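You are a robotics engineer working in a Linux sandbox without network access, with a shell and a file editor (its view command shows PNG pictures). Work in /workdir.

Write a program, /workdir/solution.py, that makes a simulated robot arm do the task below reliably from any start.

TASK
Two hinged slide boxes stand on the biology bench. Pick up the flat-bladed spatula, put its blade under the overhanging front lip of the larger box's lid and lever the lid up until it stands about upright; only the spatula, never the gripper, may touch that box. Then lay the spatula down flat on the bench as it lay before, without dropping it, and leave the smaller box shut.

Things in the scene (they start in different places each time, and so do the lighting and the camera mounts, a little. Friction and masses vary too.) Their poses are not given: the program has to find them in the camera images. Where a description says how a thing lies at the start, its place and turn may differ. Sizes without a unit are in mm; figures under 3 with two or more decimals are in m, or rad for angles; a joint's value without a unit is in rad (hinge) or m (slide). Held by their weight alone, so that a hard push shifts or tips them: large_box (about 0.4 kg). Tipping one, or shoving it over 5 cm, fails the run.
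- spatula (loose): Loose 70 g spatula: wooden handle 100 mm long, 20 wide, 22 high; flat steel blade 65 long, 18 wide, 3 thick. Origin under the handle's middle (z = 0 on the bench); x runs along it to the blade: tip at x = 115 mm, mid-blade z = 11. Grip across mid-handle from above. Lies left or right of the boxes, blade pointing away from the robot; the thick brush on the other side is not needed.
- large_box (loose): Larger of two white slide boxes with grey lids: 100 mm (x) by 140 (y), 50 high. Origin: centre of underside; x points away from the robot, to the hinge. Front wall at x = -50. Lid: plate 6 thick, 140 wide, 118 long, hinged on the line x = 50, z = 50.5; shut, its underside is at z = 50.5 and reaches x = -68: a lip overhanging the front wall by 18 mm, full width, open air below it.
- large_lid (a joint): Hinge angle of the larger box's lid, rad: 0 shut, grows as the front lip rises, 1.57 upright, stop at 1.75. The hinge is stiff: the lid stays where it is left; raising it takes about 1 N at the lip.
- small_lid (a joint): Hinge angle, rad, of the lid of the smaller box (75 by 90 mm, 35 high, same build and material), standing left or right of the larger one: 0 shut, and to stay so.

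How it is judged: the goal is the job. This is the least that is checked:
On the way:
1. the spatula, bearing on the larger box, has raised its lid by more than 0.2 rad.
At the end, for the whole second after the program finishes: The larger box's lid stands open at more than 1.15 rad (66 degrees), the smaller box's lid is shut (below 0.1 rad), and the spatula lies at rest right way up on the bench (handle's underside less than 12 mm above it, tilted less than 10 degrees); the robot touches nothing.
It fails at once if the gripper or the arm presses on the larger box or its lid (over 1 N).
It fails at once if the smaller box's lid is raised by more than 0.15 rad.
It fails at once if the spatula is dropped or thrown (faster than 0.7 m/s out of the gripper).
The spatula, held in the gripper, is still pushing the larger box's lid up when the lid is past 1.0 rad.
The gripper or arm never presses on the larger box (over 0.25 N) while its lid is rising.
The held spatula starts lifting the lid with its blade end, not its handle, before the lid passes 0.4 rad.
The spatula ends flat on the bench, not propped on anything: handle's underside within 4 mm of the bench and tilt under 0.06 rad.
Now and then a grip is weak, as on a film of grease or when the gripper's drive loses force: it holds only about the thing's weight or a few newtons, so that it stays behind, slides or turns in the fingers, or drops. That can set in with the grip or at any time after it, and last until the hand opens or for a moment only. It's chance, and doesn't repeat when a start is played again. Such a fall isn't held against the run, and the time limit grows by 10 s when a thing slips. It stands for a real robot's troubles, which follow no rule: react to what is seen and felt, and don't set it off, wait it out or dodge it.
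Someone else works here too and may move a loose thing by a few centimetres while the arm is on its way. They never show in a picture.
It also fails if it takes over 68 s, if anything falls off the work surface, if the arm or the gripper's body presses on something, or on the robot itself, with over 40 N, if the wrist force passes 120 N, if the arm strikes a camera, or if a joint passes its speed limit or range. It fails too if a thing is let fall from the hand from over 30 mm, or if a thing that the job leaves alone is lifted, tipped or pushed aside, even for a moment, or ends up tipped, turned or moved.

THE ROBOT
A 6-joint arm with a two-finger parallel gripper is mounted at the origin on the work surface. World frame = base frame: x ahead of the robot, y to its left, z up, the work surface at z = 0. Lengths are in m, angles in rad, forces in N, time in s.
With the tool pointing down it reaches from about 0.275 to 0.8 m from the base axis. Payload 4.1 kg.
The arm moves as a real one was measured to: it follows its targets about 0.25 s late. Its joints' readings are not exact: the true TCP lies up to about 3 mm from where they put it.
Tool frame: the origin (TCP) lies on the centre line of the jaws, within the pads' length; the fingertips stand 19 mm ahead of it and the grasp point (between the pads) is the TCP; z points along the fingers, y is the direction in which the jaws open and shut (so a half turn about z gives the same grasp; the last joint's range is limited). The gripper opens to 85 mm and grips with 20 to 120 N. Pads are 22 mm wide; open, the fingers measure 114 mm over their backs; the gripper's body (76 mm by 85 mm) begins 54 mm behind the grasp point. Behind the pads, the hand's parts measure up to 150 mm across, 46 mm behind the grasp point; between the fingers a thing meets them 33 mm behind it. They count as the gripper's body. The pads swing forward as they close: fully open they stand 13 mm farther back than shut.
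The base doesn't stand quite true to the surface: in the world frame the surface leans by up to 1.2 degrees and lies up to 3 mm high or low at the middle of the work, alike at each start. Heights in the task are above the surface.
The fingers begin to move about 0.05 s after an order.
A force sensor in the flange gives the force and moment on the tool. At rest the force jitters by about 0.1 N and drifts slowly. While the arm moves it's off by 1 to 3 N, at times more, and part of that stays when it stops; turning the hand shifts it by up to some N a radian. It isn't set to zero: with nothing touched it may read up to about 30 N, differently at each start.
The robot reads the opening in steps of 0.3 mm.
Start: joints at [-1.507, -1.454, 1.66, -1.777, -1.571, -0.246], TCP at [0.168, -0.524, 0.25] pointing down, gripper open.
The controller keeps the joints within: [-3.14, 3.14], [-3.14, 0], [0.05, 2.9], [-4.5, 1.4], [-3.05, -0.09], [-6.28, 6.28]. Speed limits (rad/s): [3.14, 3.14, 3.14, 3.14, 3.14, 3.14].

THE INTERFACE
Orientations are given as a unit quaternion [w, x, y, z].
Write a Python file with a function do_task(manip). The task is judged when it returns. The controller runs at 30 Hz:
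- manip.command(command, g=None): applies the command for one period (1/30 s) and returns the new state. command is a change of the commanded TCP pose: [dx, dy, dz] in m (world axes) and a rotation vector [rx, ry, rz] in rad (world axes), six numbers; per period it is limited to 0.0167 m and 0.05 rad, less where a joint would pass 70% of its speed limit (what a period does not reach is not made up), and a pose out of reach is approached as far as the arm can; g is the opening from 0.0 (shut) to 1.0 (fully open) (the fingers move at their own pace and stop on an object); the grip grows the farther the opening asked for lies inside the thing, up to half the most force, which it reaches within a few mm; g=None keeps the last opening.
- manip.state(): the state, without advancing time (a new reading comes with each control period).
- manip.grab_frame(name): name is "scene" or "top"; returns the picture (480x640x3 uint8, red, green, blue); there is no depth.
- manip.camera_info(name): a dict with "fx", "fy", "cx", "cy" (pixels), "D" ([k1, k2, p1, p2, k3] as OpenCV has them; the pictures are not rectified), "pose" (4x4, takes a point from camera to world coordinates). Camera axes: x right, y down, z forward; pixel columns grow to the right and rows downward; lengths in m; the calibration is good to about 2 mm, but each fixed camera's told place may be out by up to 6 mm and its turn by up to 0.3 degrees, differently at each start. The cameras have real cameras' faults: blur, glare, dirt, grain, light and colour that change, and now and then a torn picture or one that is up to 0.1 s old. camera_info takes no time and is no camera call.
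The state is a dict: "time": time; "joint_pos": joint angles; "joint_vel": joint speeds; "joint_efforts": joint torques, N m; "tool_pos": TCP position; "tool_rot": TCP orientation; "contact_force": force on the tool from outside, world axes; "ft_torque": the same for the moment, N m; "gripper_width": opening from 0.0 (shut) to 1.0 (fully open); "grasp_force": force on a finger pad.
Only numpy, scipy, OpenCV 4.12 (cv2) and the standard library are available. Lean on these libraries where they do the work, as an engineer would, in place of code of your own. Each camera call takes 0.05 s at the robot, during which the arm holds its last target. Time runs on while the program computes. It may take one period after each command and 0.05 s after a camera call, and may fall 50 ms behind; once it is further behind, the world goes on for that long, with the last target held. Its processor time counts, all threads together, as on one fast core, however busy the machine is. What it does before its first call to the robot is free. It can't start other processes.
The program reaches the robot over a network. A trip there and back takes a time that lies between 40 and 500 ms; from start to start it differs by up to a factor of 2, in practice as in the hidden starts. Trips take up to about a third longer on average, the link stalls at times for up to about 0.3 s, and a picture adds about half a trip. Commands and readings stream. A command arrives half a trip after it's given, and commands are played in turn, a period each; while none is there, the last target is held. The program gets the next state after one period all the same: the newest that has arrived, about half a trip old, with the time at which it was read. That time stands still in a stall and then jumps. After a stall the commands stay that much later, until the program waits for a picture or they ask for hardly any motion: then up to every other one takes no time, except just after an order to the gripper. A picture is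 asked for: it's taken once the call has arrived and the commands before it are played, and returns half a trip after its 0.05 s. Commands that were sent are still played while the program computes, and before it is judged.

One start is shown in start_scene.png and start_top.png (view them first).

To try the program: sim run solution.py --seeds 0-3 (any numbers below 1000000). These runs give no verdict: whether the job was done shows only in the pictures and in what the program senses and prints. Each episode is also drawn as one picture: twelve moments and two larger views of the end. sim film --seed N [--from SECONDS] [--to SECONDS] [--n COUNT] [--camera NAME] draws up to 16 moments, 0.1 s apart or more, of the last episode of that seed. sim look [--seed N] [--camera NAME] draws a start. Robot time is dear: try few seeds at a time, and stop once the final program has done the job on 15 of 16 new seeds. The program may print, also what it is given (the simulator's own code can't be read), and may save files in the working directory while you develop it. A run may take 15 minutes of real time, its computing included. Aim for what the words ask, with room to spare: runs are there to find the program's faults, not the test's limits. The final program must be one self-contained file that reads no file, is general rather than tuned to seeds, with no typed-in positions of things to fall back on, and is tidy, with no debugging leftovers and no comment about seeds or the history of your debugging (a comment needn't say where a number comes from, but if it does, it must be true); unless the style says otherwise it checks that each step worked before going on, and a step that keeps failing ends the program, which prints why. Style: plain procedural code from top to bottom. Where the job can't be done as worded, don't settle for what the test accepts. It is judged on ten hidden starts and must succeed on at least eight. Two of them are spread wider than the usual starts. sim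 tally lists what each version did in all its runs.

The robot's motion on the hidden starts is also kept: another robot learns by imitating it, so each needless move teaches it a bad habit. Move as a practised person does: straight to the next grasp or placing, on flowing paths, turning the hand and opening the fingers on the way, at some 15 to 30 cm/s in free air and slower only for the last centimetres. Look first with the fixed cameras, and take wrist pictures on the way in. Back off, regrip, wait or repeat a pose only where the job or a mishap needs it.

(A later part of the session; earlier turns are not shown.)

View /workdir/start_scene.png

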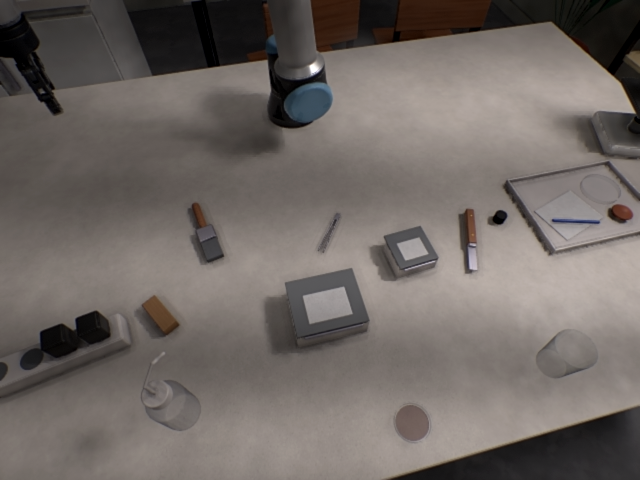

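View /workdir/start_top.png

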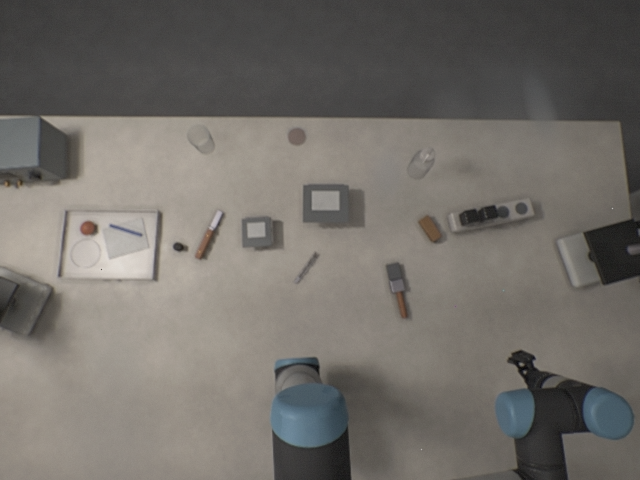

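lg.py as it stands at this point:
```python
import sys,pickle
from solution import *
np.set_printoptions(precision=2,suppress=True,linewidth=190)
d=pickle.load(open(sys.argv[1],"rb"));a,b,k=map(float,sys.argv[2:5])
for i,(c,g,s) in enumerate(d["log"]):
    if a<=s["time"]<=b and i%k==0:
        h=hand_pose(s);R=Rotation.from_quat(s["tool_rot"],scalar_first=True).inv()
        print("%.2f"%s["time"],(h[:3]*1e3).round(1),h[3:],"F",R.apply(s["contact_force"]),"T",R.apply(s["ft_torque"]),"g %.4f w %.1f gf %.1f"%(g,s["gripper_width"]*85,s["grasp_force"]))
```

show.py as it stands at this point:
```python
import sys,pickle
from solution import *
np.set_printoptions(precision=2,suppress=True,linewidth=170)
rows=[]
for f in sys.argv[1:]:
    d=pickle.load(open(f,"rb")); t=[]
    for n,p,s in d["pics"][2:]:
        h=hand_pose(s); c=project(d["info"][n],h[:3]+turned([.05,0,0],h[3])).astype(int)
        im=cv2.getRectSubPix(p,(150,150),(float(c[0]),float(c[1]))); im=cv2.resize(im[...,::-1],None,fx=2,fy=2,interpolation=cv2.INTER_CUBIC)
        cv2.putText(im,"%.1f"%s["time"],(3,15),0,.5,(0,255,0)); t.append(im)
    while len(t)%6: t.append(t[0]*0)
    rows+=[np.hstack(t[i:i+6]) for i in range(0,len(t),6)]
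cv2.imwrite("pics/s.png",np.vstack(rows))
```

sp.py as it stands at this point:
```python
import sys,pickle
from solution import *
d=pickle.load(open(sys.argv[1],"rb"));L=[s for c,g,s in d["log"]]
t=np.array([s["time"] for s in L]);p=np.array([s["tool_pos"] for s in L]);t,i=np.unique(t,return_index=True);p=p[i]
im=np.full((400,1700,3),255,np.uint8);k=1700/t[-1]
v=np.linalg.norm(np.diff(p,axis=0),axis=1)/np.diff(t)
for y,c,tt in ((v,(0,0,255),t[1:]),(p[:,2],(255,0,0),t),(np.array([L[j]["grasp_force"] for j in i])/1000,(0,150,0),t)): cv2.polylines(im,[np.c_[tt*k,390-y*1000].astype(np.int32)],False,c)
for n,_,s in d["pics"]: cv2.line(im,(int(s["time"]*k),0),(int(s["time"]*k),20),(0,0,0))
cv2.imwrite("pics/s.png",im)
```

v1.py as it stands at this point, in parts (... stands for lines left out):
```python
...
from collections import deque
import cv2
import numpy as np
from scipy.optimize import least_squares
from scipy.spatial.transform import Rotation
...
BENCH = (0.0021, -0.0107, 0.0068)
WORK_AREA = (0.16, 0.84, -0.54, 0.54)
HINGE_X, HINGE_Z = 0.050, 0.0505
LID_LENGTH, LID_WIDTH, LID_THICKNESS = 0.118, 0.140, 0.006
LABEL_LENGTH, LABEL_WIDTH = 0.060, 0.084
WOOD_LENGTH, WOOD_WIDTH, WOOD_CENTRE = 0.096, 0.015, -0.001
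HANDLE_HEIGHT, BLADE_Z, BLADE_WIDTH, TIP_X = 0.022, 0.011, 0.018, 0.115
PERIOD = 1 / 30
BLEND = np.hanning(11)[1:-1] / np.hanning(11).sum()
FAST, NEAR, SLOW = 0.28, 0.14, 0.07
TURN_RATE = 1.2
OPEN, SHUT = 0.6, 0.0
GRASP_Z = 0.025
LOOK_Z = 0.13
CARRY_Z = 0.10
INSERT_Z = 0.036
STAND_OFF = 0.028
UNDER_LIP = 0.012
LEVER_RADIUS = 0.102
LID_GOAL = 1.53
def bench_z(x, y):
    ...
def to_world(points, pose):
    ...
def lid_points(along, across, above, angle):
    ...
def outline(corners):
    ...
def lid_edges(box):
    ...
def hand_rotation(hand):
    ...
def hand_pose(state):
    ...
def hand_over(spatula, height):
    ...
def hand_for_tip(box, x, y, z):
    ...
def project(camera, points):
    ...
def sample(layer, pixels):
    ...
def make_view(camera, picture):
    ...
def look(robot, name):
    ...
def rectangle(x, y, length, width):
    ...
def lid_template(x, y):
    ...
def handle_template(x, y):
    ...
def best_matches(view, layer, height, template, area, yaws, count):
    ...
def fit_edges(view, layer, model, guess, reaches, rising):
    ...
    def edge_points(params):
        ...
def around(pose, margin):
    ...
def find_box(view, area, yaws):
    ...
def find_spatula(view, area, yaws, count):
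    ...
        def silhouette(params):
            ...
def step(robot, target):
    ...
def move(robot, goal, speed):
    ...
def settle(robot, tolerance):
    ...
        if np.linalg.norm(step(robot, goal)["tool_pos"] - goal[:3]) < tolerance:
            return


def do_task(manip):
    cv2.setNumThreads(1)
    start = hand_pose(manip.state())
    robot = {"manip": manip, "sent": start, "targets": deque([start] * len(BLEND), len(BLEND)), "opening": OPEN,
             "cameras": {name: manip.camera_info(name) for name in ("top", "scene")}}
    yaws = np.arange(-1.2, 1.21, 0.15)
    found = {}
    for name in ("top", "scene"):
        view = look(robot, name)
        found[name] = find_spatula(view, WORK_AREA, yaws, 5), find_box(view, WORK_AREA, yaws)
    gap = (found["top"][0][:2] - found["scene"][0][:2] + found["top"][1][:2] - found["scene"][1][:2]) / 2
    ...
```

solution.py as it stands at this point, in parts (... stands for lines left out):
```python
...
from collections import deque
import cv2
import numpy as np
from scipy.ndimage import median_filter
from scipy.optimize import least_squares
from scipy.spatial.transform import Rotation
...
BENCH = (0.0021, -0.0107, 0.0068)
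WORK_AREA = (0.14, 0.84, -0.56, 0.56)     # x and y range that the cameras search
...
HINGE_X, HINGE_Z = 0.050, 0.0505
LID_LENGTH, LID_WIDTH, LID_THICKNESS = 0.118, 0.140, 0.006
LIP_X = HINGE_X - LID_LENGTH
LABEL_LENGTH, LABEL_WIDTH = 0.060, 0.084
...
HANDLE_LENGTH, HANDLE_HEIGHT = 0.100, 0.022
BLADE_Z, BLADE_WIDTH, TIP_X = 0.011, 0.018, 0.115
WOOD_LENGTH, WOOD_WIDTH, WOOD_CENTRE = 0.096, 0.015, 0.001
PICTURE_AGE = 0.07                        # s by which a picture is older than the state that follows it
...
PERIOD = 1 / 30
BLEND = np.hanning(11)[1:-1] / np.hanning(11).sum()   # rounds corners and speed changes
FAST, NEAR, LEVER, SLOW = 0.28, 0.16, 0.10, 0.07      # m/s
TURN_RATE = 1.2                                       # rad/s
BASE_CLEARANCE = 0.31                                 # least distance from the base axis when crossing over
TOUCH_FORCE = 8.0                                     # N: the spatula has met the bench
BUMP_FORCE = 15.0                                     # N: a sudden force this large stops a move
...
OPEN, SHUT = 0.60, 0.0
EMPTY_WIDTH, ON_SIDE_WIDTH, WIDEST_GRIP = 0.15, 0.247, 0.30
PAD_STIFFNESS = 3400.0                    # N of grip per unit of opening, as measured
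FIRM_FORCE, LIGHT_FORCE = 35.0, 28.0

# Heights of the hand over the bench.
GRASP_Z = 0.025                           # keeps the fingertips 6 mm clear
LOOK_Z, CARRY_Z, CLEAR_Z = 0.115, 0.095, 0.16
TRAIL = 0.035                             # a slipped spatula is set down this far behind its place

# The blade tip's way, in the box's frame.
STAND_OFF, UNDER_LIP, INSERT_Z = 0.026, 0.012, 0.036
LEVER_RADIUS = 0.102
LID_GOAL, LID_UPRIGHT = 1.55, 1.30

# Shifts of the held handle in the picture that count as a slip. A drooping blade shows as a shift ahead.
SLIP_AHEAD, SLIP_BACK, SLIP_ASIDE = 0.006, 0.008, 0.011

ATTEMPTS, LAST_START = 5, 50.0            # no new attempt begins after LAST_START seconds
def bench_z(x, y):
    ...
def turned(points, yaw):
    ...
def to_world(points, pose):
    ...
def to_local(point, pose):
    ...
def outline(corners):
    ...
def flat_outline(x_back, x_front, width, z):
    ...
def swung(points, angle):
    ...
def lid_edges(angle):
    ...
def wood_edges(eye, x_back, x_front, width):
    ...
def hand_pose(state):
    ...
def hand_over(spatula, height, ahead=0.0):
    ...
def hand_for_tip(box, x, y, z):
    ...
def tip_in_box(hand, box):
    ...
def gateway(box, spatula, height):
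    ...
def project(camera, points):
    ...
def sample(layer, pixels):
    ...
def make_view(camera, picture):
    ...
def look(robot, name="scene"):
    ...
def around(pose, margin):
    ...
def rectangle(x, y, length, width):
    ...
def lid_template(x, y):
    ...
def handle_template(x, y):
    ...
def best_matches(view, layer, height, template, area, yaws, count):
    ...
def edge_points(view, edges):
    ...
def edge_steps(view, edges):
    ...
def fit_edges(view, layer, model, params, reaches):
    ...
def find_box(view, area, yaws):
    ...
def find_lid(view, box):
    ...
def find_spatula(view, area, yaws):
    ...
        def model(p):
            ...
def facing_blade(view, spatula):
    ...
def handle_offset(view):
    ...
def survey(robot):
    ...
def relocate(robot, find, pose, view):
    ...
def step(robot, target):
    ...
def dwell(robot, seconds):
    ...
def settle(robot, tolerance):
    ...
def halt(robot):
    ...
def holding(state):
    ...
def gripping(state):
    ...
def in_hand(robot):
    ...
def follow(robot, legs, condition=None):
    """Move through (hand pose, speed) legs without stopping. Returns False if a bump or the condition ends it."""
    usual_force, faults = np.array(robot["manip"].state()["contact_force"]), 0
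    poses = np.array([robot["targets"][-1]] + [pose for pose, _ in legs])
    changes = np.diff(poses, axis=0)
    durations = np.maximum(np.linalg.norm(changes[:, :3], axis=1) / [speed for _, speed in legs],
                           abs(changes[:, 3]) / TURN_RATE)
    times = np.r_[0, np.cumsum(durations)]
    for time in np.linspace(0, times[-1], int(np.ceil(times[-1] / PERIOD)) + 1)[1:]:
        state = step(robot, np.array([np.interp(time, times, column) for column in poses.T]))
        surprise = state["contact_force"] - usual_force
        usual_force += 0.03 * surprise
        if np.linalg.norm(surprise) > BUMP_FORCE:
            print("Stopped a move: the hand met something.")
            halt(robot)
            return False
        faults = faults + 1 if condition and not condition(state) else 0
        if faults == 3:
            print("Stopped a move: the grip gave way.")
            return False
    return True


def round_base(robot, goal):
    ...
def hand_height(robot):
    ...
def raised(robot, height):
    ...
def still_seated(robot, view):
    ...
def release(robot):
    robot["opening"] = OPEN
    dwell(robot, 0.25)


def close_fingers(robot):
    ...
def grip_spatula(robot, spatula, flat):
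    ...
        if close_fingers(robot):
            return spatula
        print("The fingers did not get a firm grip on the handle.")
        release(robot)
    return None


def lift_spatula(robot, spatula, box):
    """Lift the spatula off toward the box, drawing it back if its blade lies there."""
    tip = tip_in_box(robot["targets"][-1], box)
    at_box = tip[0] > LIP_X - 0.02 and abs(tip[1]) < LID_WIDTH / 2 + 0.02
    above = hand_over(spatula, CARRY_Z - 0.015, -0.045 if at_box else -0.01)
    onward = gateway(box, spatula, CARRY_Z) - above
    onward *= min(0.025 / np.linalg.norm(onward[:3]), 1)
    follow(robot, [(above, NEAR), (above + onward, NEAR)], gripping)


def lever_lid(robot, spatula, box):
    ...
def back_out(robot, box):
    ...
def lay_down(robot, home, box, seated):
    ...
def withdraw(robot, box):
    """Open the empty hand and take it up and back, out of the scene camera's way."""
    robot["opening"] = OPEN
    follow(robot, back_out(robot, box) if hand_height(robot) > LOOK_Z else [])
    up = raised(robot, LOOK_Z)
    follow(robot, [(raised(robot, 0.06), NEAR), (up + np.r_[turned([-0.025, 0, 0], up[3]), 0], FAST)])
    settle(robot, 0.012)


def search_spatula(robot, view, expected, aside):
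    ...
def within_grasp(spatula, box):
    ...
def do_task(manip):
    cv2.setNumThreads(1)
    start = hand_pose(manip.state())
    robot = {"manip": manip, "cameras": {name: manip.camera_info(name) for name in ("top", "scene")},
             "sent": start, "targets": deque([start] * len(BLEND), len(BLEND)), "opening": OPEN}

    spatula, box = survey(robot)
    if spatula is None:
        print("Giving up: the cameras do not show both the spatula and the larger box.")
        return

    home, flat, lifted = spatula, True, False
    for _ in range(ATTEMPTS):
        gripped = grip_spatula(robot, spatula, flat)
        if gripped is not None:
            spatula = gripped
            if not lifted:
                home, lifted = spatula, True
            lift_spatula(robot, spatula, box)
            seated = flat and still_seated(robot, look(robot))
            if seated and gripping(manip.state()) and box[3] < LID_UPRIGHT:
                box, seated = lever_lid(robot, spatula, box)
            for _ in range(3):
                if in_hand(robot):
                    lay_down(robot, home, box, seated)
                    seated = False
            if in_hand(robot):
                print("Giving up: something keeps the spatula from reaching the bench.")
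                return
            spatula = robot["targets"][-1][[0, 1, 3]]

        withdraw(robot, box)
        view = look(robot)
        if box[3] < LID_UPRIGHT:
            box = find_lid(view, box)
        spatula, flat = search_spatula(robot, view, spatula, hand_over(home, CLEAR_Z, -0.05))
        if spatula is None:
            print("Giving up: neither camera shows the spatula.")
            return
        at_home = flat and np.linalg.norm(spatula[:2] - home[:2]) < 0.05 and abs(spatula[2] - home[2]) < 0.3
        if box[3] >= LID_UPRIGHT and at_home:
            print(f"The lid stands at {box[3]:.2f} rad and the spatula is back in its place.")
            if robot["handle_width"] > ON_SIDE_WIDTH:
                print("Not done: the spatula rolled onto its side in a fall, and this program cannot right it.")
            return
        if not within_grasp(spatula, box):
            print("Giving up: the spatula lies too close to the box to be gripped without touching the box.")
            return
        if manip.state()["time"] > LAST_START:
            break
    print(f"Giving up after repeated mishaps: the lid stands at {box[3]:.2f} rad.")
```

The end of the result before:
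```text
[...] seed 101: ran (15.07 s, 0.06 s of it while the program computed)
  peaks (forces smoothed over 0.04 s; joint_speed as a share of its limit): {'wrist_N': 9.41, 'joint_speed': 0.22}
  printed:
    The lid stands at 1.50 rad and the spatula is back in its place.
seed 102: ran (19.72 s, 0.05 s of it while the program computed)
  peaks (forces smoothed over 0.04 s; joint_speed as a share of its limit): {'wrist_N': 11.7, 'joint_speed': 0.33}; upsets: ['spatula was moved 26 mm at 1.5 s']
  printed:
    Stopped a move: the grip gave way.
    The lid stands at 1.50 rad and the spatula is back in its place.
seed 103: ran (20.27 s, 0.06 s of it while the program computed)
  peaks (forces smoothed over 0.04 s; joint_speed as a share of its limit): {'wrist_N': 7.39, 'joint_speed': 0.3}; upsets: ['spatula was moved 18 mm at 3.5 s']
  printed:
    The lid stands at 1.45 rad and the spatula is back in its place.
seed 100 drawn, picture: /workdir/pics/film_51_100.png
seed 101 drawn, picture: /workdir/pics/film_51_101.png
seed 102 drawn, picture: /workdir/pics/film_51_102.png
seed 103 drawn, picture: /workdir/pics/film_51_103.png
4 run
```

```bash
cd /workdir; sim run solution.py --seeds 104-109 | grep -v drawn; sim run solution.py --seeds 110-115 | grep -v drawn; sim tally | tail -3
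```

View /workdir/pics/film_51_102.png

```text
seed 104: ran (16.37 s, 0.05 s of it while the program computed)
  peaks (forces smoothed over 0.04 s; joint_speed as a share of its limit): {'wrist_N': 8.67, 'joint_speed': 0.3}
  printed:
    The lid stands at 1.48 rad and the spatula is back in its place.
seed 105: ran (17.19 s, 0.11 s of it while the program computed)
  peaks (forces smoothed over 0.04 s; joint_speed as a share of its limit): {'wrist_N': 40.58, 'joint_speed': 0.21}; upsets: ['spatula was moved 29 mm at 1.5 s']
  printed:
    Stopped a move: the hand met something.
    The lid stands at 1.38 rad and the spatula is back in its place.
seed 106: ran (15.3 s, 0.06 s of it while the program computed)
  peaks (forces smoothed over 0.04 s; joint_speed as a share of its limit): {'wrist_N': 6.06, 'joint_speed': 0.5}
  printed:
    The lid stands at 1.50 rad and the spatula is back in its place.
seed 107: ran (15.81 s, 0.05 s of it while the program computed)
  peaks (forces smoothed over 0.04 s; joint_speed as a share of its limit): {'wrist_N': 7.58, 'joint_speed': 0.45}
  printed:
    The lid stands at 1.50 rad and the spatula is back in its place.
seed 108: ran (16.76 s, 0.05 s of it while the program computed)
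  peaks (forces smoothed over 0.04 s; joint_speed as a share of its limit): {'wrist_N': 11.8, 'joint_speed': 0.29}; upsets: ['spatula was moved 27 mm at 3.1 s']
  printed:
    The lid stands at 1.50 rad and the spatula is back in its place.
seed 109: ran (16.57 s)
  peaks (forces smoothed over 0.04 s; joint_speed as a share of its limit): {'wrist_N': 6.21, 'joint_speed': 0.21}
  printed:
    The lid stands at 1.43 rad and the spatula is back in its place.
6 run
seed 110: ran (17.67 s, 0.05 s of it while the program computed)
  peaks (forces smoothed over 0.04 s; joint_speed as a share of its limit): {'wrist_N': 8.53, 'joint_speed': 0.29}
  printed:
    The lid stands at 1.45 rad and the spatula is back in its place.
seed 111: ran (16.92 s, 0.05 s of it while the program computed)
  peaks (forces smoothed over 0.04 s; joint_speed as a share of its limit): {'wrist_N': 6.04, 'joint_speed': 0.19}
  printed:
    The lid stands at 1.43 rad and the spatula is back in its place.
seed 112: ran (15.96 s, 0.05 s of it while the program computed)
  peaks (forces smoothed over 0.04 s; joint_speed as a share of its limit): {'wrist_N': 7.85, 'joint_speed': 0.41}
  printed:
    The lid stands at 1.50 rad and the spatula is back in its place.
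seed 113: ran (15.94 s, 0.12 s of it while the program computed)
  peaks (forces smoothed over 0.04 s; joint_speed as a share of its limit): {'wrist_N': 6.17, 'joint_speed': 0.22}
  printed:
    The lid stands at 1.48 rad and the spatula is back in its place.
seed 114: ran (13.67 s)
  peaks (forces smoothed over 0.04 s; joint_speed as a share of its limit): {'wrist_N': 13.19, 'joint_speed': 0.24}
  printed:
    The lid stands at 1.50 rad and the spatula is back in its place.
seed 115: ran (14.05 s)
  peaks (forces smoothed over 0.04 s; joint_speed as a share of its limit): {'wrist_N': 6.37, 'joint_speed': 0.22}
  printed:
    The lid stands at 1.50 rad and the spatula is back in its place.
6 run
version 9, dev.py: 4 runs, on seeds 1-2,9-10; peak wrist force 28 N, highest fall 0 mm, largest shift of a thing to be left alone 0 mm
version 10, dev.py: 2 runs, on seeds 10-11; peak wrist force 9 N, highest fall 33 mm, largest shift of a thing to be left alone 0 mm
version 11, solution.py as it stands: 16 runs, on seeds 100-115; peak wrist force 41 N, highest fall 0 mm, largest shift of a thing to be left alone 0 mm
```

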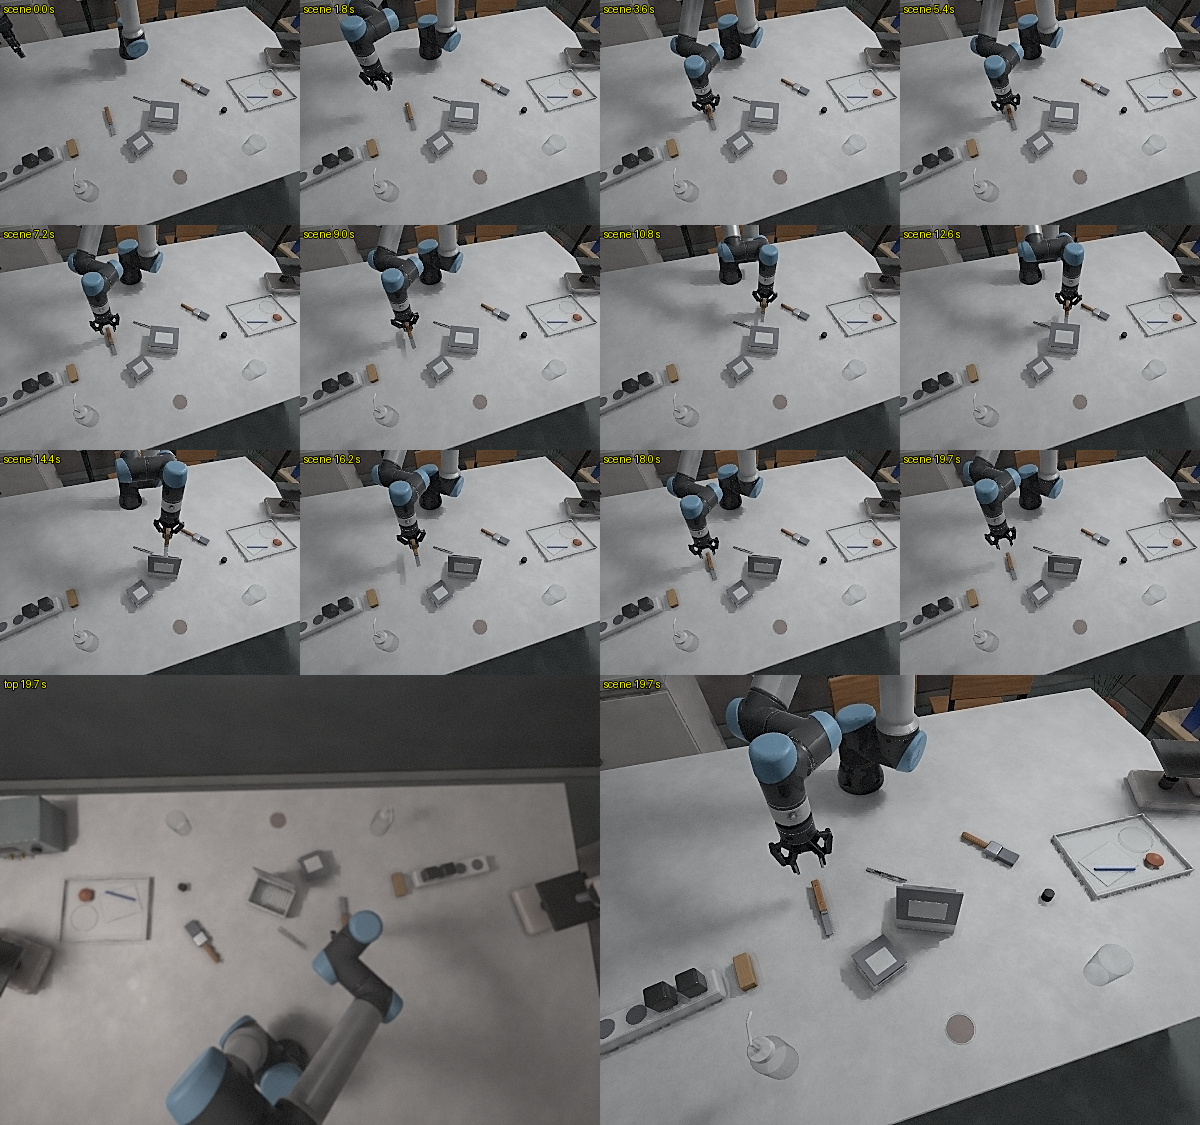

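```bash
cd /workdir; ls pics/film_*_105.png; cp pics/film_*_105.png pics/a.png; sim film --seed 105 --from 8.5 --to 15.5 --n 16; cp $(ls -t pics/part*105.png | head -1) pics/b.png
python3 - <<'E'
import cv2,glob,numpy as np
t=[]
for s in range(100,116):
    im=cv2.imread(glob.glob(f"pics/film_*_{s}.png")[0])[675:,600:][90:400,60:540].copy(); cv2.putText(im,str(s),(5,300),0,.7,(0,255,0),2); t.append(im)
cv2.imwrite("pics/s.png",np.vstack([np.hstack(t[i:i+4]) for i in range(0,16,4)]))
E
```

View /workdir/pics/a.png

View /workdir/pics/b.png

View /workdir/pics/s.png

```text
pics/film_57_105.png
picture: /workdir/pics/part_1_105.png
```

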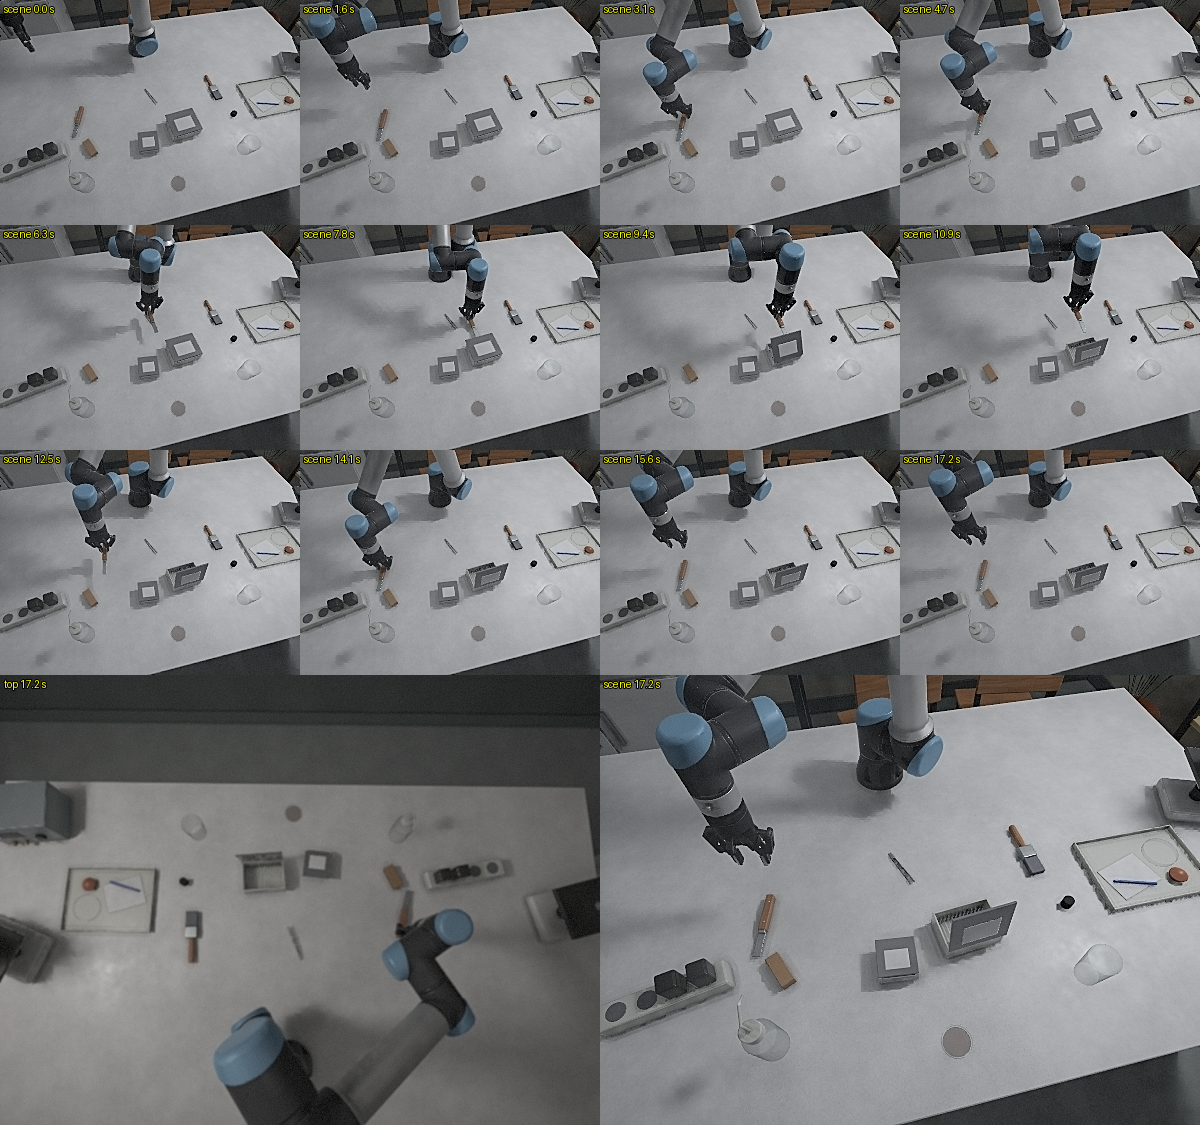

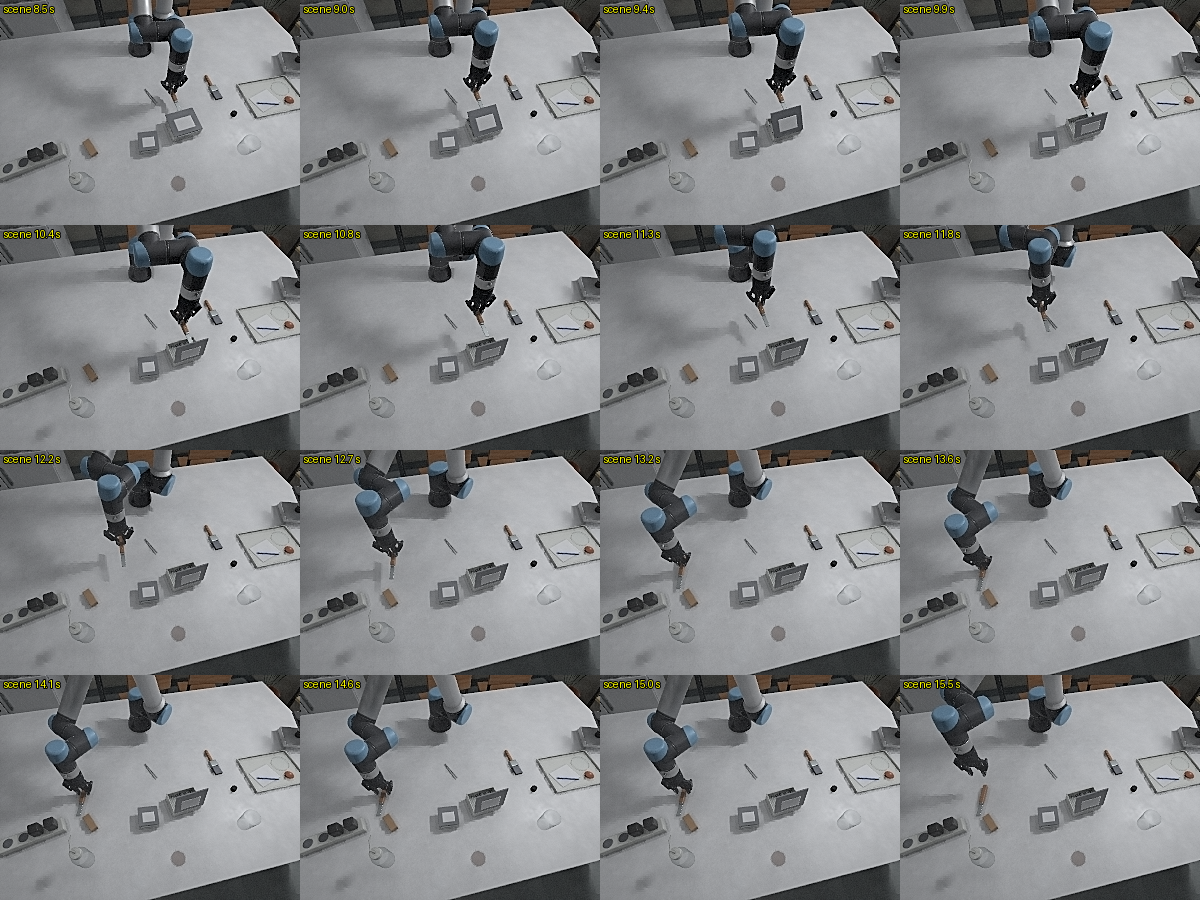

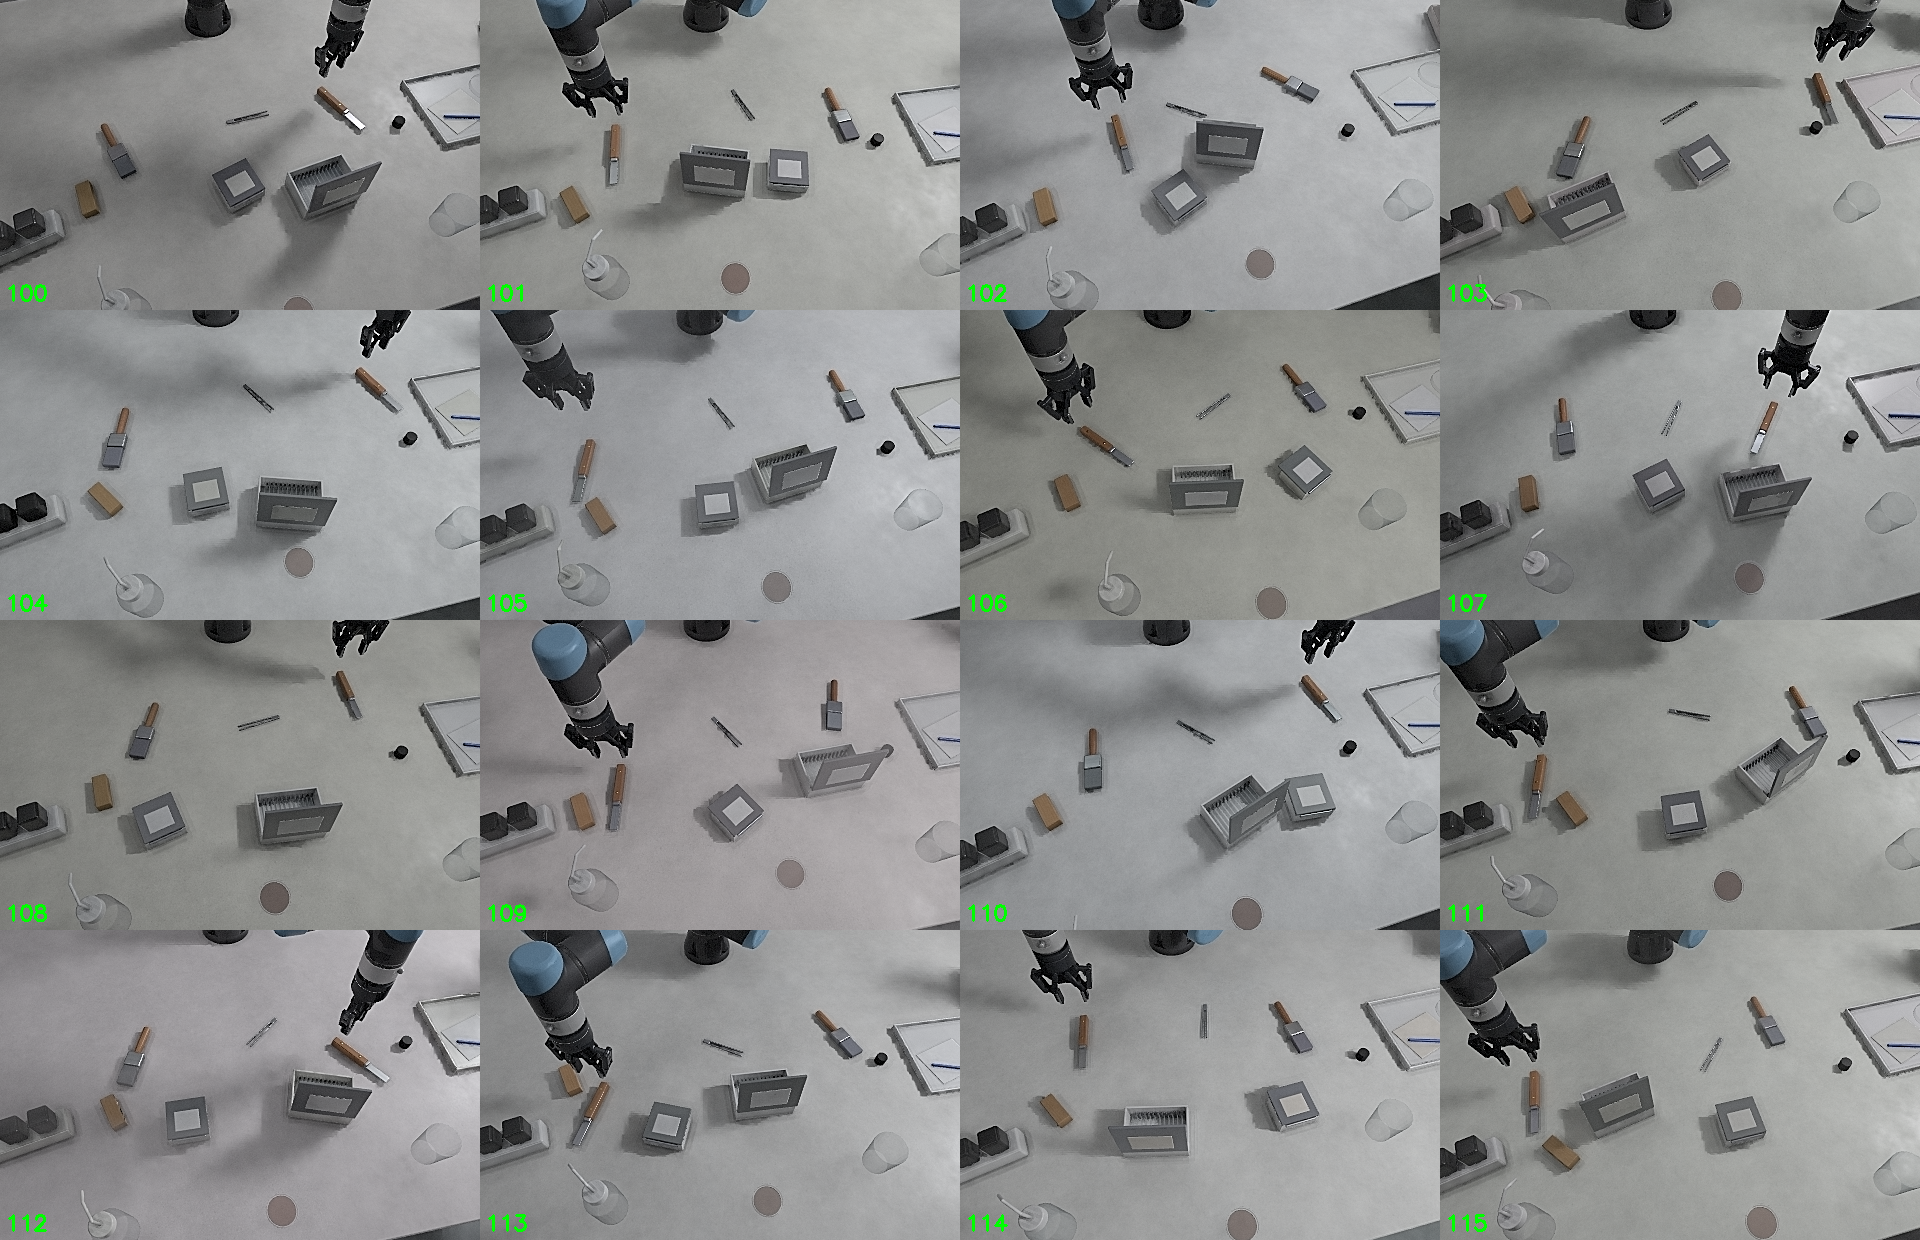

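```bash
cd /workdir; python3 mkdev.py; sim run dev.py --seeds 105 | tee o.txt; f=$(grep -o "rec/[0-9_]*.pkl" o.txt); python3 lg.py $f 7.6 15.6 3; python3 show.py $f
```

View /workdir/pics/s.png

```text
seed 105: ran (16.71 s, 0.1 s of it while the program computed)
  peaks (forces smoothed over 0.04 s; joint_speed as a share of its limit): {'wrist_N': 6.95, 'joint_speed': 0.2}; upsets: ['spatula was moved 29 mm at 1.5 s']
  printed:
    The lid stands at 1.53 rad and the spatula is back in its place.
    rec/3329_2011.pkl 9 [[2.4, 1.5, 0.0], [4.6, 2.5, 0.0], [1.1, 5.4, 0.0], 'lid 1.53/0', [0.5, 6.1, 0.0]]
seed 105 drawn, picture: /workdir/pics/film_64_105.png
1 run
7.64 [397.2  81.4  48.4] [0.09] F [-1.23 -0.01 -4.03] T [-0.09  0.16  0.03] g 0.0000 w 18.5 gf 60.8
7.74 [402.3  81.9  48.4] [0.09] F [-1.78 -0.12 -3.79] T [-0.08  0.21  0.05] g 0.0000 w 18.5 gf 60.8
7.84 [408.5  82.6  48.3] [0.09] F [-1.96  0.29 -3.87] T [-0.08  0.23  0.06] g 0.0000 w 18.5 gf 60.8
7.94 [415.2  83.2  48.3] [0.09] F [-1.19 -0.36 -4.74] T [-0.1   0.23  0.02] g 0.0000 w 18.5 gf 60.8
8.04 [421.2  83.8  49. ] [0.09] F [-0.95 -0.61 -4.48] T [-0.1   0.25  0.01] g 0.0000 w 18.5 gf 60.8
8.14 [425.5  84.2  51.5] [0.09] F [-1.11  0.38 -3.61] T [-0.09  0.25  0.02] g 0.0000 w 18.5 gf 60.8
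8.24 [427.9  84.4  56. ] [0.09] F [-0.78 -0.04 -2.74] T [-0.08  0.2   0.02] g 0.0000 w 18.5 gf 60.8
8.34 [429.5  84.6  61.9] [0.09] F [-1.11  0.25 -3.24] T [-0.08  0.19  0.03] g 0.0000 w 18.5 gf 60.8
8.43 [431.1  84.7  68.3] [0.09] F [-2.01  0.61 -3.29] T [-0.08  0.03  0.03] g 0.0000 w 18.5 gf 60.7
8.54 [433.9  85.   76.9] [0.09] F [-1.12 -0.08 -2.82] T [-0.09 -0.01  0.  ] g 0.0000 w 18.5 gf 60.7
8.64 [436.8  85.2  85.6] [0.09] F [-2.46 -0.14 -3.82] T [-0.09 -0.    0.04] g 0.0000 w 18.5 gf 60.7
8.74 [440.2  85.5  94.6] [0.09] F [-2.84  1.18 -3.14] T [-0.09 -0.03  0.05] g 0.0000 w 18.5 gf 60.7
8.84 [444.1  85.9 103.5] [0.09] F [-1.48 -1.   -3.87] T [-0.12 -0.03 -0.  ] g 0.0000 w 18.5 gf 60.7
8.94 [448.7  86.3 112.2] [0.09] F [-1.7   0.04 -4.03] T [-0.13 -0.03  0.04] g 0.0000 w 18.5 gf 60.7
9.04 [454.1  86.8 120.4] [0.09] F [-1.35  0.92 -3.36] T [-0.11 -0.04  0.07] g 0.0000 w 18.5 gf 60.7
9.14 [460.2  87.3 128.1] [0.09] F [-2.85  0.38 -2.95] T [-0.14 -0.04  0.05] g 0.0000 w 18.5 gf 60.7
9.24 [467.   88.  135.2] [0.09] F [-2.42  0.26 -2.96] T [-0.14 -0.07  0.06] g 0.0000 w 18.5 gf 60.7
9.34 [474.5  88.7 141.6] [0.09] F [-1.6   0.18 -3.29] T [-0.13 -0.05  0.05] g 0.0000 w 18.5 gf 60.8
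9.43 [481.9  89.3 146.8] [0.09] F [-0.72 -1.34 -3.92] T [-0.15 -0.02  0.03] g 0.0000 w 18.5 gf 60.8
9.54 [491.1  90.2 152. ] [0.09] F [-1.09  0.31 -3.74] T [-0.12 -0.05  0.02] g 0.0000 w 18.5 gf 60.8
9.64 [500.1  91.  155.9] [0.09] F [-2.98  0.63 -3.72] T [-0.12  0.01  0.06] g 0.0000 w 18.5 gf 60.8
9.74 [509.5  91.9 158.9] [0.09] F [-2.32  0.02 -4.63] T [-0.09  0.    0.06] g 0.0000 w 18.5 gf 60.8
9.84 [518.5  92.7 161. ] [0.09] F [-1.26  0.41 -5.69] T [-0.13  0.08  0.05] g 0.0000 w 18.5 gf 60.8
9.94 [525.4  93.4 162.2] [0.09] F [-1.66  0.24 -3.93] T [-0.1   0.08  0.02] g 0.0000 w 18.5 gf 60.8
10.04 [529.5  93.8 162.9] [0.09] F [-1.17 -0.1  -3.9 ] T [-0.1   0.07  0.03] g 0.0000 w 18.5 gf 60.8
10.31 [533.   94.2 163.3] [0.09] F [-2.17  0.67 -4.44] T [-0.11  0.08  0.05] g 0.0000 w 18.5 gf 60.8
10.42 [533.2  94.2 163.4] [0.09] F [-1.66 -0.01 -4.35] T [-0.1   0.07  0.04] g 0.0000 w 18.5 gf 60.8
10.43 [533.3  94.2 163.4] [0.09] F [-1.93 -0.   -4.17] T [-0.1   0.08  0.04] g 0.0000 w 18.5 gf 60.8
10.62 [529.1  93.8 163.4] [0.09] F [-1.48 -0.1  -3.74] T [-0.09  0.19  0.01] g 0.0000 w 18.5 gf 60.8
10.72 [522.9  93.2 163.5] [0.09] F [-0.43 -0.83 -4.02] T [-0.1   0.38  0.03] g 0.0000 w 18.5 gf 60.8
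10.82 [509.2  91.8 163.7] [0.09] F [ 0.2   1.35 -3.55] T [-0.09  0.34  0.03] g 0.0000 w 18.5 gf 60.8
10.92 [489.3  89.8 164.1] [0.09] F [-0.29  1.02 -3.94] T [-0.09  0.28  0.02] g 0.0000 w 18.5 gf 60.8
11.02 [465.8  87.5 164.6] [0.09] F [-2.31 -0.6  -4.18] T [-0.08  0.23  0.02] g 0.0000 w 18.5 gf 60.8
11.12 [441.7  83.8 164.6] [0.09] F [-1.8  -1.57 -3.07] T [0.03 0.12 0.02] g 0.0000 w 18.5 gf 60.8
11.12 [439.8  83.3 164.5] [0.09] F [-2.11 -2.57 -3.78] T [0.03 0.14 0.02] g 0.0000 w 18.5 gf 60.8
11.12 [439.8  83.3 164.5] [0.09] F [-2.11 -2.57 -3.78] T [0.03 0.14 0.02] g 0.0000 w 18.5 gf 60.8
11.42 [398.5  41.  155.1] [0.09] F [-2.43 -0.79 -5.33] T [-0.24  0.14  0.03] g 0.0000 w 18.5 gf 60.8
11.52 [393.4  29.3 152.2] [0.09] F [-1.39 -1.52 -4.26] T [-0.03  0.21  0.03] g 0.0000 w 18.5 gf 60.8
11.62 [390.2  15.7 149.1] [0.09] F [-1.52 -1.08 -5.72] T [0.02 0.2  0.04] g 0.0000 w 18.5 gf 60.8
11.71 [389.1  -1.9 145.5] [0.08] F [-1.42 -0.72 -4.52] T [-0.04  0.18 -0.  ] g 0.0000 w 18.5 gf 60.8
11.82 [390.7 -26.7 141.2] [0.07] F [-1.18 -2.05 -4.13] T [-0.05  0.16  0.  ] g 0.0000 w 18.5 gf 60.8
11.92 [393.9 -51.8 137.2] [0.05] F [-0.13 -0.31 -4.68] T [-0.09  0.18  0.  ] g 0.0000 w 18.5 gf 60.8
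12.02 [398.1 -77.9 133.3] [0.02] F [-0.48 -2.15 -2.01] T [-0.09  0.21 -0.  ] g 0.0000 w 18.5 gf 60.7
12.12 [ 402.7 -104.5  129.4] [-0.] F [-0.68 -1.49 -4.04] T [-0.1   0.21  0.  ] g 0.0000 w 18.5 gf 60.7
12.22 [ 407.4 -131.4  125.4] [-0.03] F [-1.75  0.18 -5.77] T [-0.1   0.22  0.02] g 0.0000 w 18.5 gf 60.7
12.31 [ 411.9 -156.1  121.8] [-0.05] F [-1.42 -0.96 -3.51] T [-0.1   0.21  0.01] g 0.0000 w 18.5 gf 60.7
12.42 [ 417.1 -185.5  117.6] [-0.08] F [-0.57 -0.68 -2.69] T [-0.11  0.21  0.01] g 0.0000 w 18.5 gf 60.7
12.52 [ 422.  -212.6  113.6] [-0.11] F [-1.35 -0.82 -3.46] T [-0.12  0.22  0.  ] g 0.0000 w 18.5 gf 60.7
12.62 [ 426.9 -239.7  109.6] [-0.13] F [-2.57 -0.77 -4.06] T [-0.11  0.19 -0.02] g 0.0000 w 18.5 gf 60.7
12.71 [ 431.4 -264.6  106. ] [-0.16] F [-1.04 -0.58 -3.51] T [-0.1   0.2  -0.01] g 0.0000 w 18.5 gf 60.8
12.82 [ 436.7 -294.1  101.6] [-0.19] F [-0.93 -0.61 -4.61] T [-0.13  0.21 -0.03] g 0.0000 w 18.5 gf 60.8
12.92 [ 441.4 -320.4   97.2] [-0.21] F [ 0.11  0.02 -6.18] T [-0.21  0.27 -0.02] g 0.0000 w 18.5 gf 60.8
13.02 [ 445.  -342.    90.6] [-0.23] F [-0.4   0.35 -4.42] T [-0.27  0.28 -0.02] g 0.0000 w 18.5 gf 60.8
13.12 [ 447.1 -355.5   80.3] [-0.25] F [-1.01  0.45 -4.71] T [-0.24  0.27 -0.03] g 0.2273 w 18.5 gf 60.8
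13.21 [ 448.1 -362.1   68.6] [-0.25] F [-1.22 -0.2  -4.61] T [-0.19  0.25 -0.02] g 0.2273 w 18.5 gf 60.8
13.32 [ 448.5 -365.8   55.2] [-0.26] F [ 0.28 -0.49 -4.01] T [-0.16  0.25 -0.03] g 0.2273 w 18.5 gf 60.8
13.42 [ 448.7 -367.2   44.8] [-0.26] F [-0.82  0.43 -4.43] T [-0.14  0.23 -0.02] g 0.2273 w 19.1 gf 33.0
13.52 [ 448.8 -367.9   36.2] [-0.26] F [-0.16 -0.69 -4.54] T [-0.13  0.21 -0.03] g 0.2273 w 19.4 gf 20.1
13.62 [ 448.8 -368.2   29.4] [-0.26] F [-0.7  -1.34 -5.58] T [-0.14  0.23 -0.02] g 0.2273 w 19.4 gf 20.1
13.72 [ 448.8 -368.3   24.8] [-0.26] F [-0.68 -0.96 -4.38] T [-0.12  0.22 -0.01] g 0.2273 w 19.4 gf 20.1
13.82 [ 448.8 -368.3   22.3] [-0.26] F [-0.95 -1.05 -3.8 ] T [-0.12  0.2  -0.02] g 0.2273 w 19.4 gf 20.1
13.92 [ 448.8 -368.4   21.2] [-0.26] F [-0.72 -1.67 -4.25] T [-0.13  0.21 -0.04] g 0.6000 w 19.4 gf 20.1
14.02 [ 448.8 -368.4   20.7] [-0.26] F [-0.65 -1.05 -4.77] T [-0.13  0.22 -0.03] g 0.6000 w 19.4 gf 20.1
14.12 [ 448.8 -368.4   20.4] [-0.26] F [-1.05 -0.74 -5.54] T [-0.13  0.24 -0.02] g 0.6000 w 20.7 gf 0.0
14.21 [ 448.8 -368.4   20.4] [-0.26] F [-0.79 -1.03 -5.82] T [-0.13  0.25 -0.03] g 0.6000 w 33.8 gf 0.0
14.32 [ 448.8 -368.4   20.3] [-0.26] F [-0.97 -1.08 -5.83] T [-0.13  0.24 -0.03] g 0.6000 w 49.7 gf 0.0
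14.42 [ 448.8 -368.4   20.3] [-0.26] F [-1.1  -1.21 -5.56] T [-0.13  0.25 -0.03] g 0.6000 w 51.0 gf 0.0
14.51 [ 448.8 -368.4   20.7] [-0.26] F [-0.71 -0.84 -5.29] T [-0.13  0.24 -0.02] g 0.6000 w 51.0 gf 0.0
14.61 [ 448.7 -368.3   23.5] [-0.26] F [-1.   -0.63 -4.32] T [-0.12  0.25 -0.01] g 0.6000 w 51.0 gf 0.0
14.72 [ 448.5 -368.3   32.2] [-0.26] F [-1.34 -0.94 -4.5 ] T [-0.1   0.22 -0.  ] g 0.6000 w 51.0 gf 0.0
14.82 [ 446.8 -368.    45.6] [-0.26] F [-0.03 -0.38 -4.12] T [-0.11  0.26 -0.02] g 0.6000 w 51.0 gf 0.0
14.92 [ 442.  -367.    63.7] [-0.26] F [-0.33  0.59 -4.96] T [-0.11  0.24 -0.01] g 0.6000 w 51.0 gf 0.0
15.02 [ 435.7 -365.5   82.5] [-0.26] F [-0.58 -1.19 -6.21] T [-0.13  0.2  -0.04] g 0.6000 w 51.0 gf 0.0
15.12 [ 430.6 -364.1   95.9] [-0.26] F [-0.69 -0.2  -5.24] T [-0.1   0.15 -0.02] g 0.6000 w 51.0 gf 0.0
```

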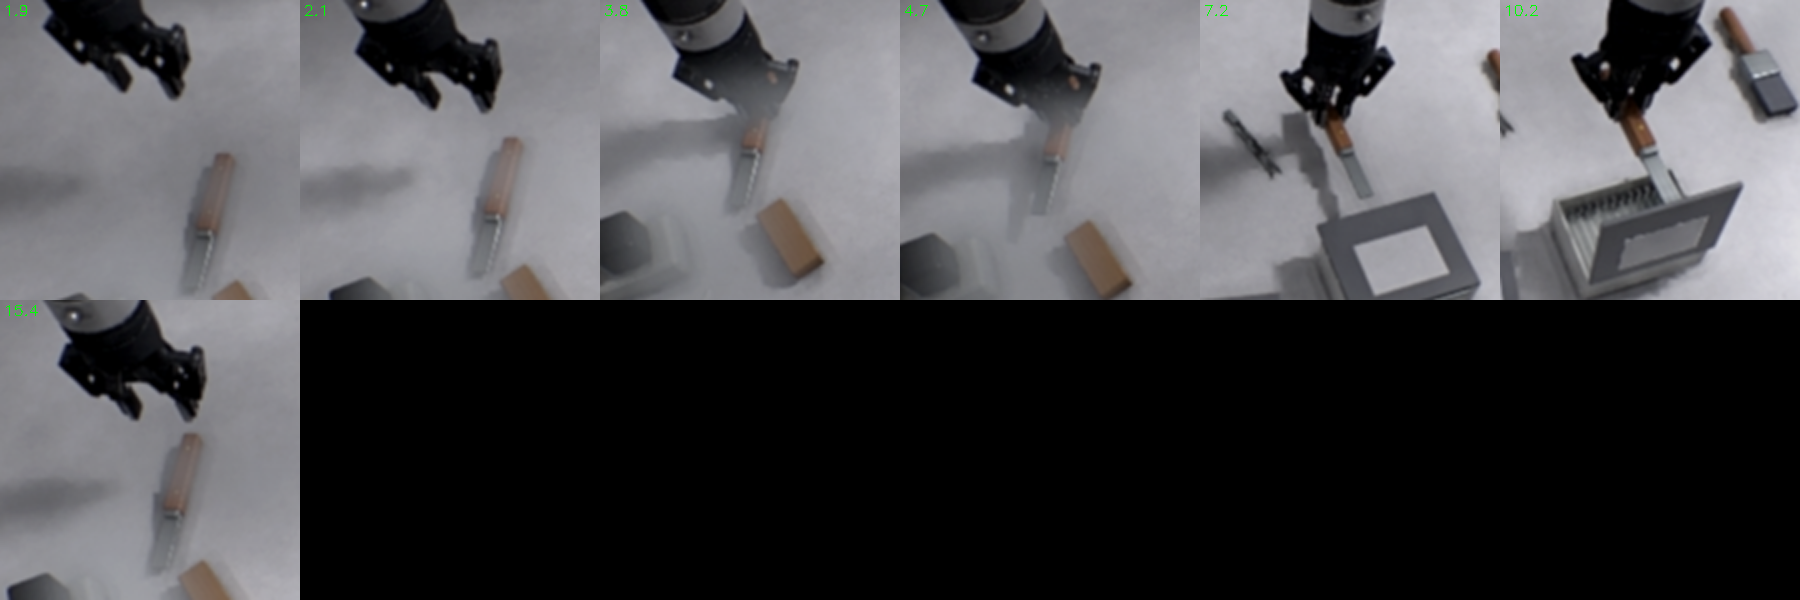

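```bash
cd /workdir; python3 - <<'E'
s=open("solution.py").read()
def rep(a,b):
    global s
    assert s.count(a)==1,a
    s=s.replace(a,b)
rep('''usual_force, faults = np.array(robot["manip"].state()["contact_force"]), 0''','''first_force, faults = robot["manip"].state()["contact_force"], 0''')
rep('''        surprise = state["contact_force"] - usual_force
        usual_force += 0.03 * surprise
        if np.linalg.norm(surprise) > BUMP_FORCE:
''','''        force = state["contact_force"]
        robot["usual_force"] += 0.03 * (force - robot["usual_force"])
        # Neither a load that the move began with nor its ending is a bump.
        if min(np.linalg.norm(force - robot["usual_force"]), np.linalg.norm(force - first_force)) > BUMP_FORCE:
''')
rep('''"opening": OPEN}''','''"opening": OPEN,
             "usual_force": np.array(manip.state()["contact_force"])}''')
rep('''    robot["opening"] = OPEN
    dwell(robot, 0.25)
''','''    """Open the fingers and wait until they read clear of the handle."""
    robot["opening"] = OPEN
    for _ in range(30):
        if step(robot, robot["targets"][-1])["gripper_width"] > WIDEST_GRIP:
            break
''')
rep("drawing it back if its blade lies there.","drawing it back if its blade lies there. True if undisturbed.")
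rep("    follow(robot, [(above, NEAR)","    return follow(robot, [(above, NEAR)")
rep("            lift_spatula(robot, spatula, box)\n","            airborne = lift_spatula(robot, spatula, box)\n")
rep("if seated and gripping(manip.state()) and box[3]","if airborne and seated and box[3]")
rep("0.026, 0.012, 0.036","0.026, 0.012, 0.039")
rep("home, flat, lifted = spatula, True, False","home, flat, first_grip = spatula, True, True")
rep('''            if not lifted:
                home, lifted = spatula, True''','''            if first_grip:
                home, first_grip = spatula, False''')
open("solution.py","w").write(s)
E
awk 'length>120{print FNR}' solution.py; python3 -m pyflakes solution.py 2>/dev/null; sim run solution.py --seeds 200-207 | grep -v drawn
```

```text
seed 200: ran (16.39 s, 0.05 s of it while the program computed)
  peaks (forces smoothed over 0.04 s; joint_speed as a share of its limit): {'wrist_N': 7.59, 'joint_speed': 0.32}
  printed:
    The lid stands at 1.48 rad and the spatula is back in its place.
seed 201: ran (16.69 s, 0.05 s of it while the program computed)
  peaks (forces smoothed over 0.04 s; joint_speed as a share of its limit): {'wrist_N': 7.37, 'joint_speed': 0.33}
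  printed:
    The lid stands at 1.50 rad and the spatula is back in its place.
seed 202: ran (14.83 s, 0.05 s of it while the program computed)
  peaks (forces smoothed over 0.04 s; joint_speed as a share of its limit): {'wrist_N': 9.2, 'joint_speed': 0.22}
  printed:
    The lid stands at 1.48 rad and the spatula is back in its place.
seed 203: ran (8.12 s, 0.32 s of it while the program computed)
  peaks (forces smoothed over 0.04 s; joint_speed as a share of its limit): {'wrist_N': 1.13, 'joint_speed': 0.26}; upsets: ['spatula was moved 23 mm at 4.2 s']
  printed:
    The spatula is not where it was.
    Giving up: neither camera shows the spatula.
seed 204: ran (15.44 s, 0.05 s of it while the program computed)
  peaks (forces smoothed over 0.04 s; joint_speed as a share of its limit): {'wrist_N': 11.02, 'joint_speed': 0.3}
  printed:
    The lid stands at 1.50 rad and the spatula is back in its place.
seed 205: ran (16.02 s)
  peaks (forces smoothed over 0.04 s; joint_speed as a share of its limit): {'wrist_N': 11.87, 'joint_speed': 0.23}; upsets: ['spatula was moved 21 mm at 3.4 s']
  printed:
    The lid stands at 1.45 rad and the spatula is back in its place.
seed 206: ran (13.53 s, 0.05 s of it while the program computed)
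  peaks (forces smoothed over 0.04 s; joint_speed as a share of its limit): {'wrist_N': 9.53, 'joint_speed': 0.21}; upsets: ['spatula was moved 22 mm at 1.8 s']
  printed:
    The lid stands at 1.50 rad and the spatula is back in its place.
seed 207: ran (16.22 s, 0.05 s of it while the program computed)
  peaks (forces smoothed over 0.04 s; joint_speed as a share of its limit): {'wrist_N': 7.51, 'joint_speed': 0.28}; upsets: ['spatula was moved 16 mm at 1.1 s']
  printed:
    The lid stands at 1.53 rad and the spatula is back in its place.
8 run
```

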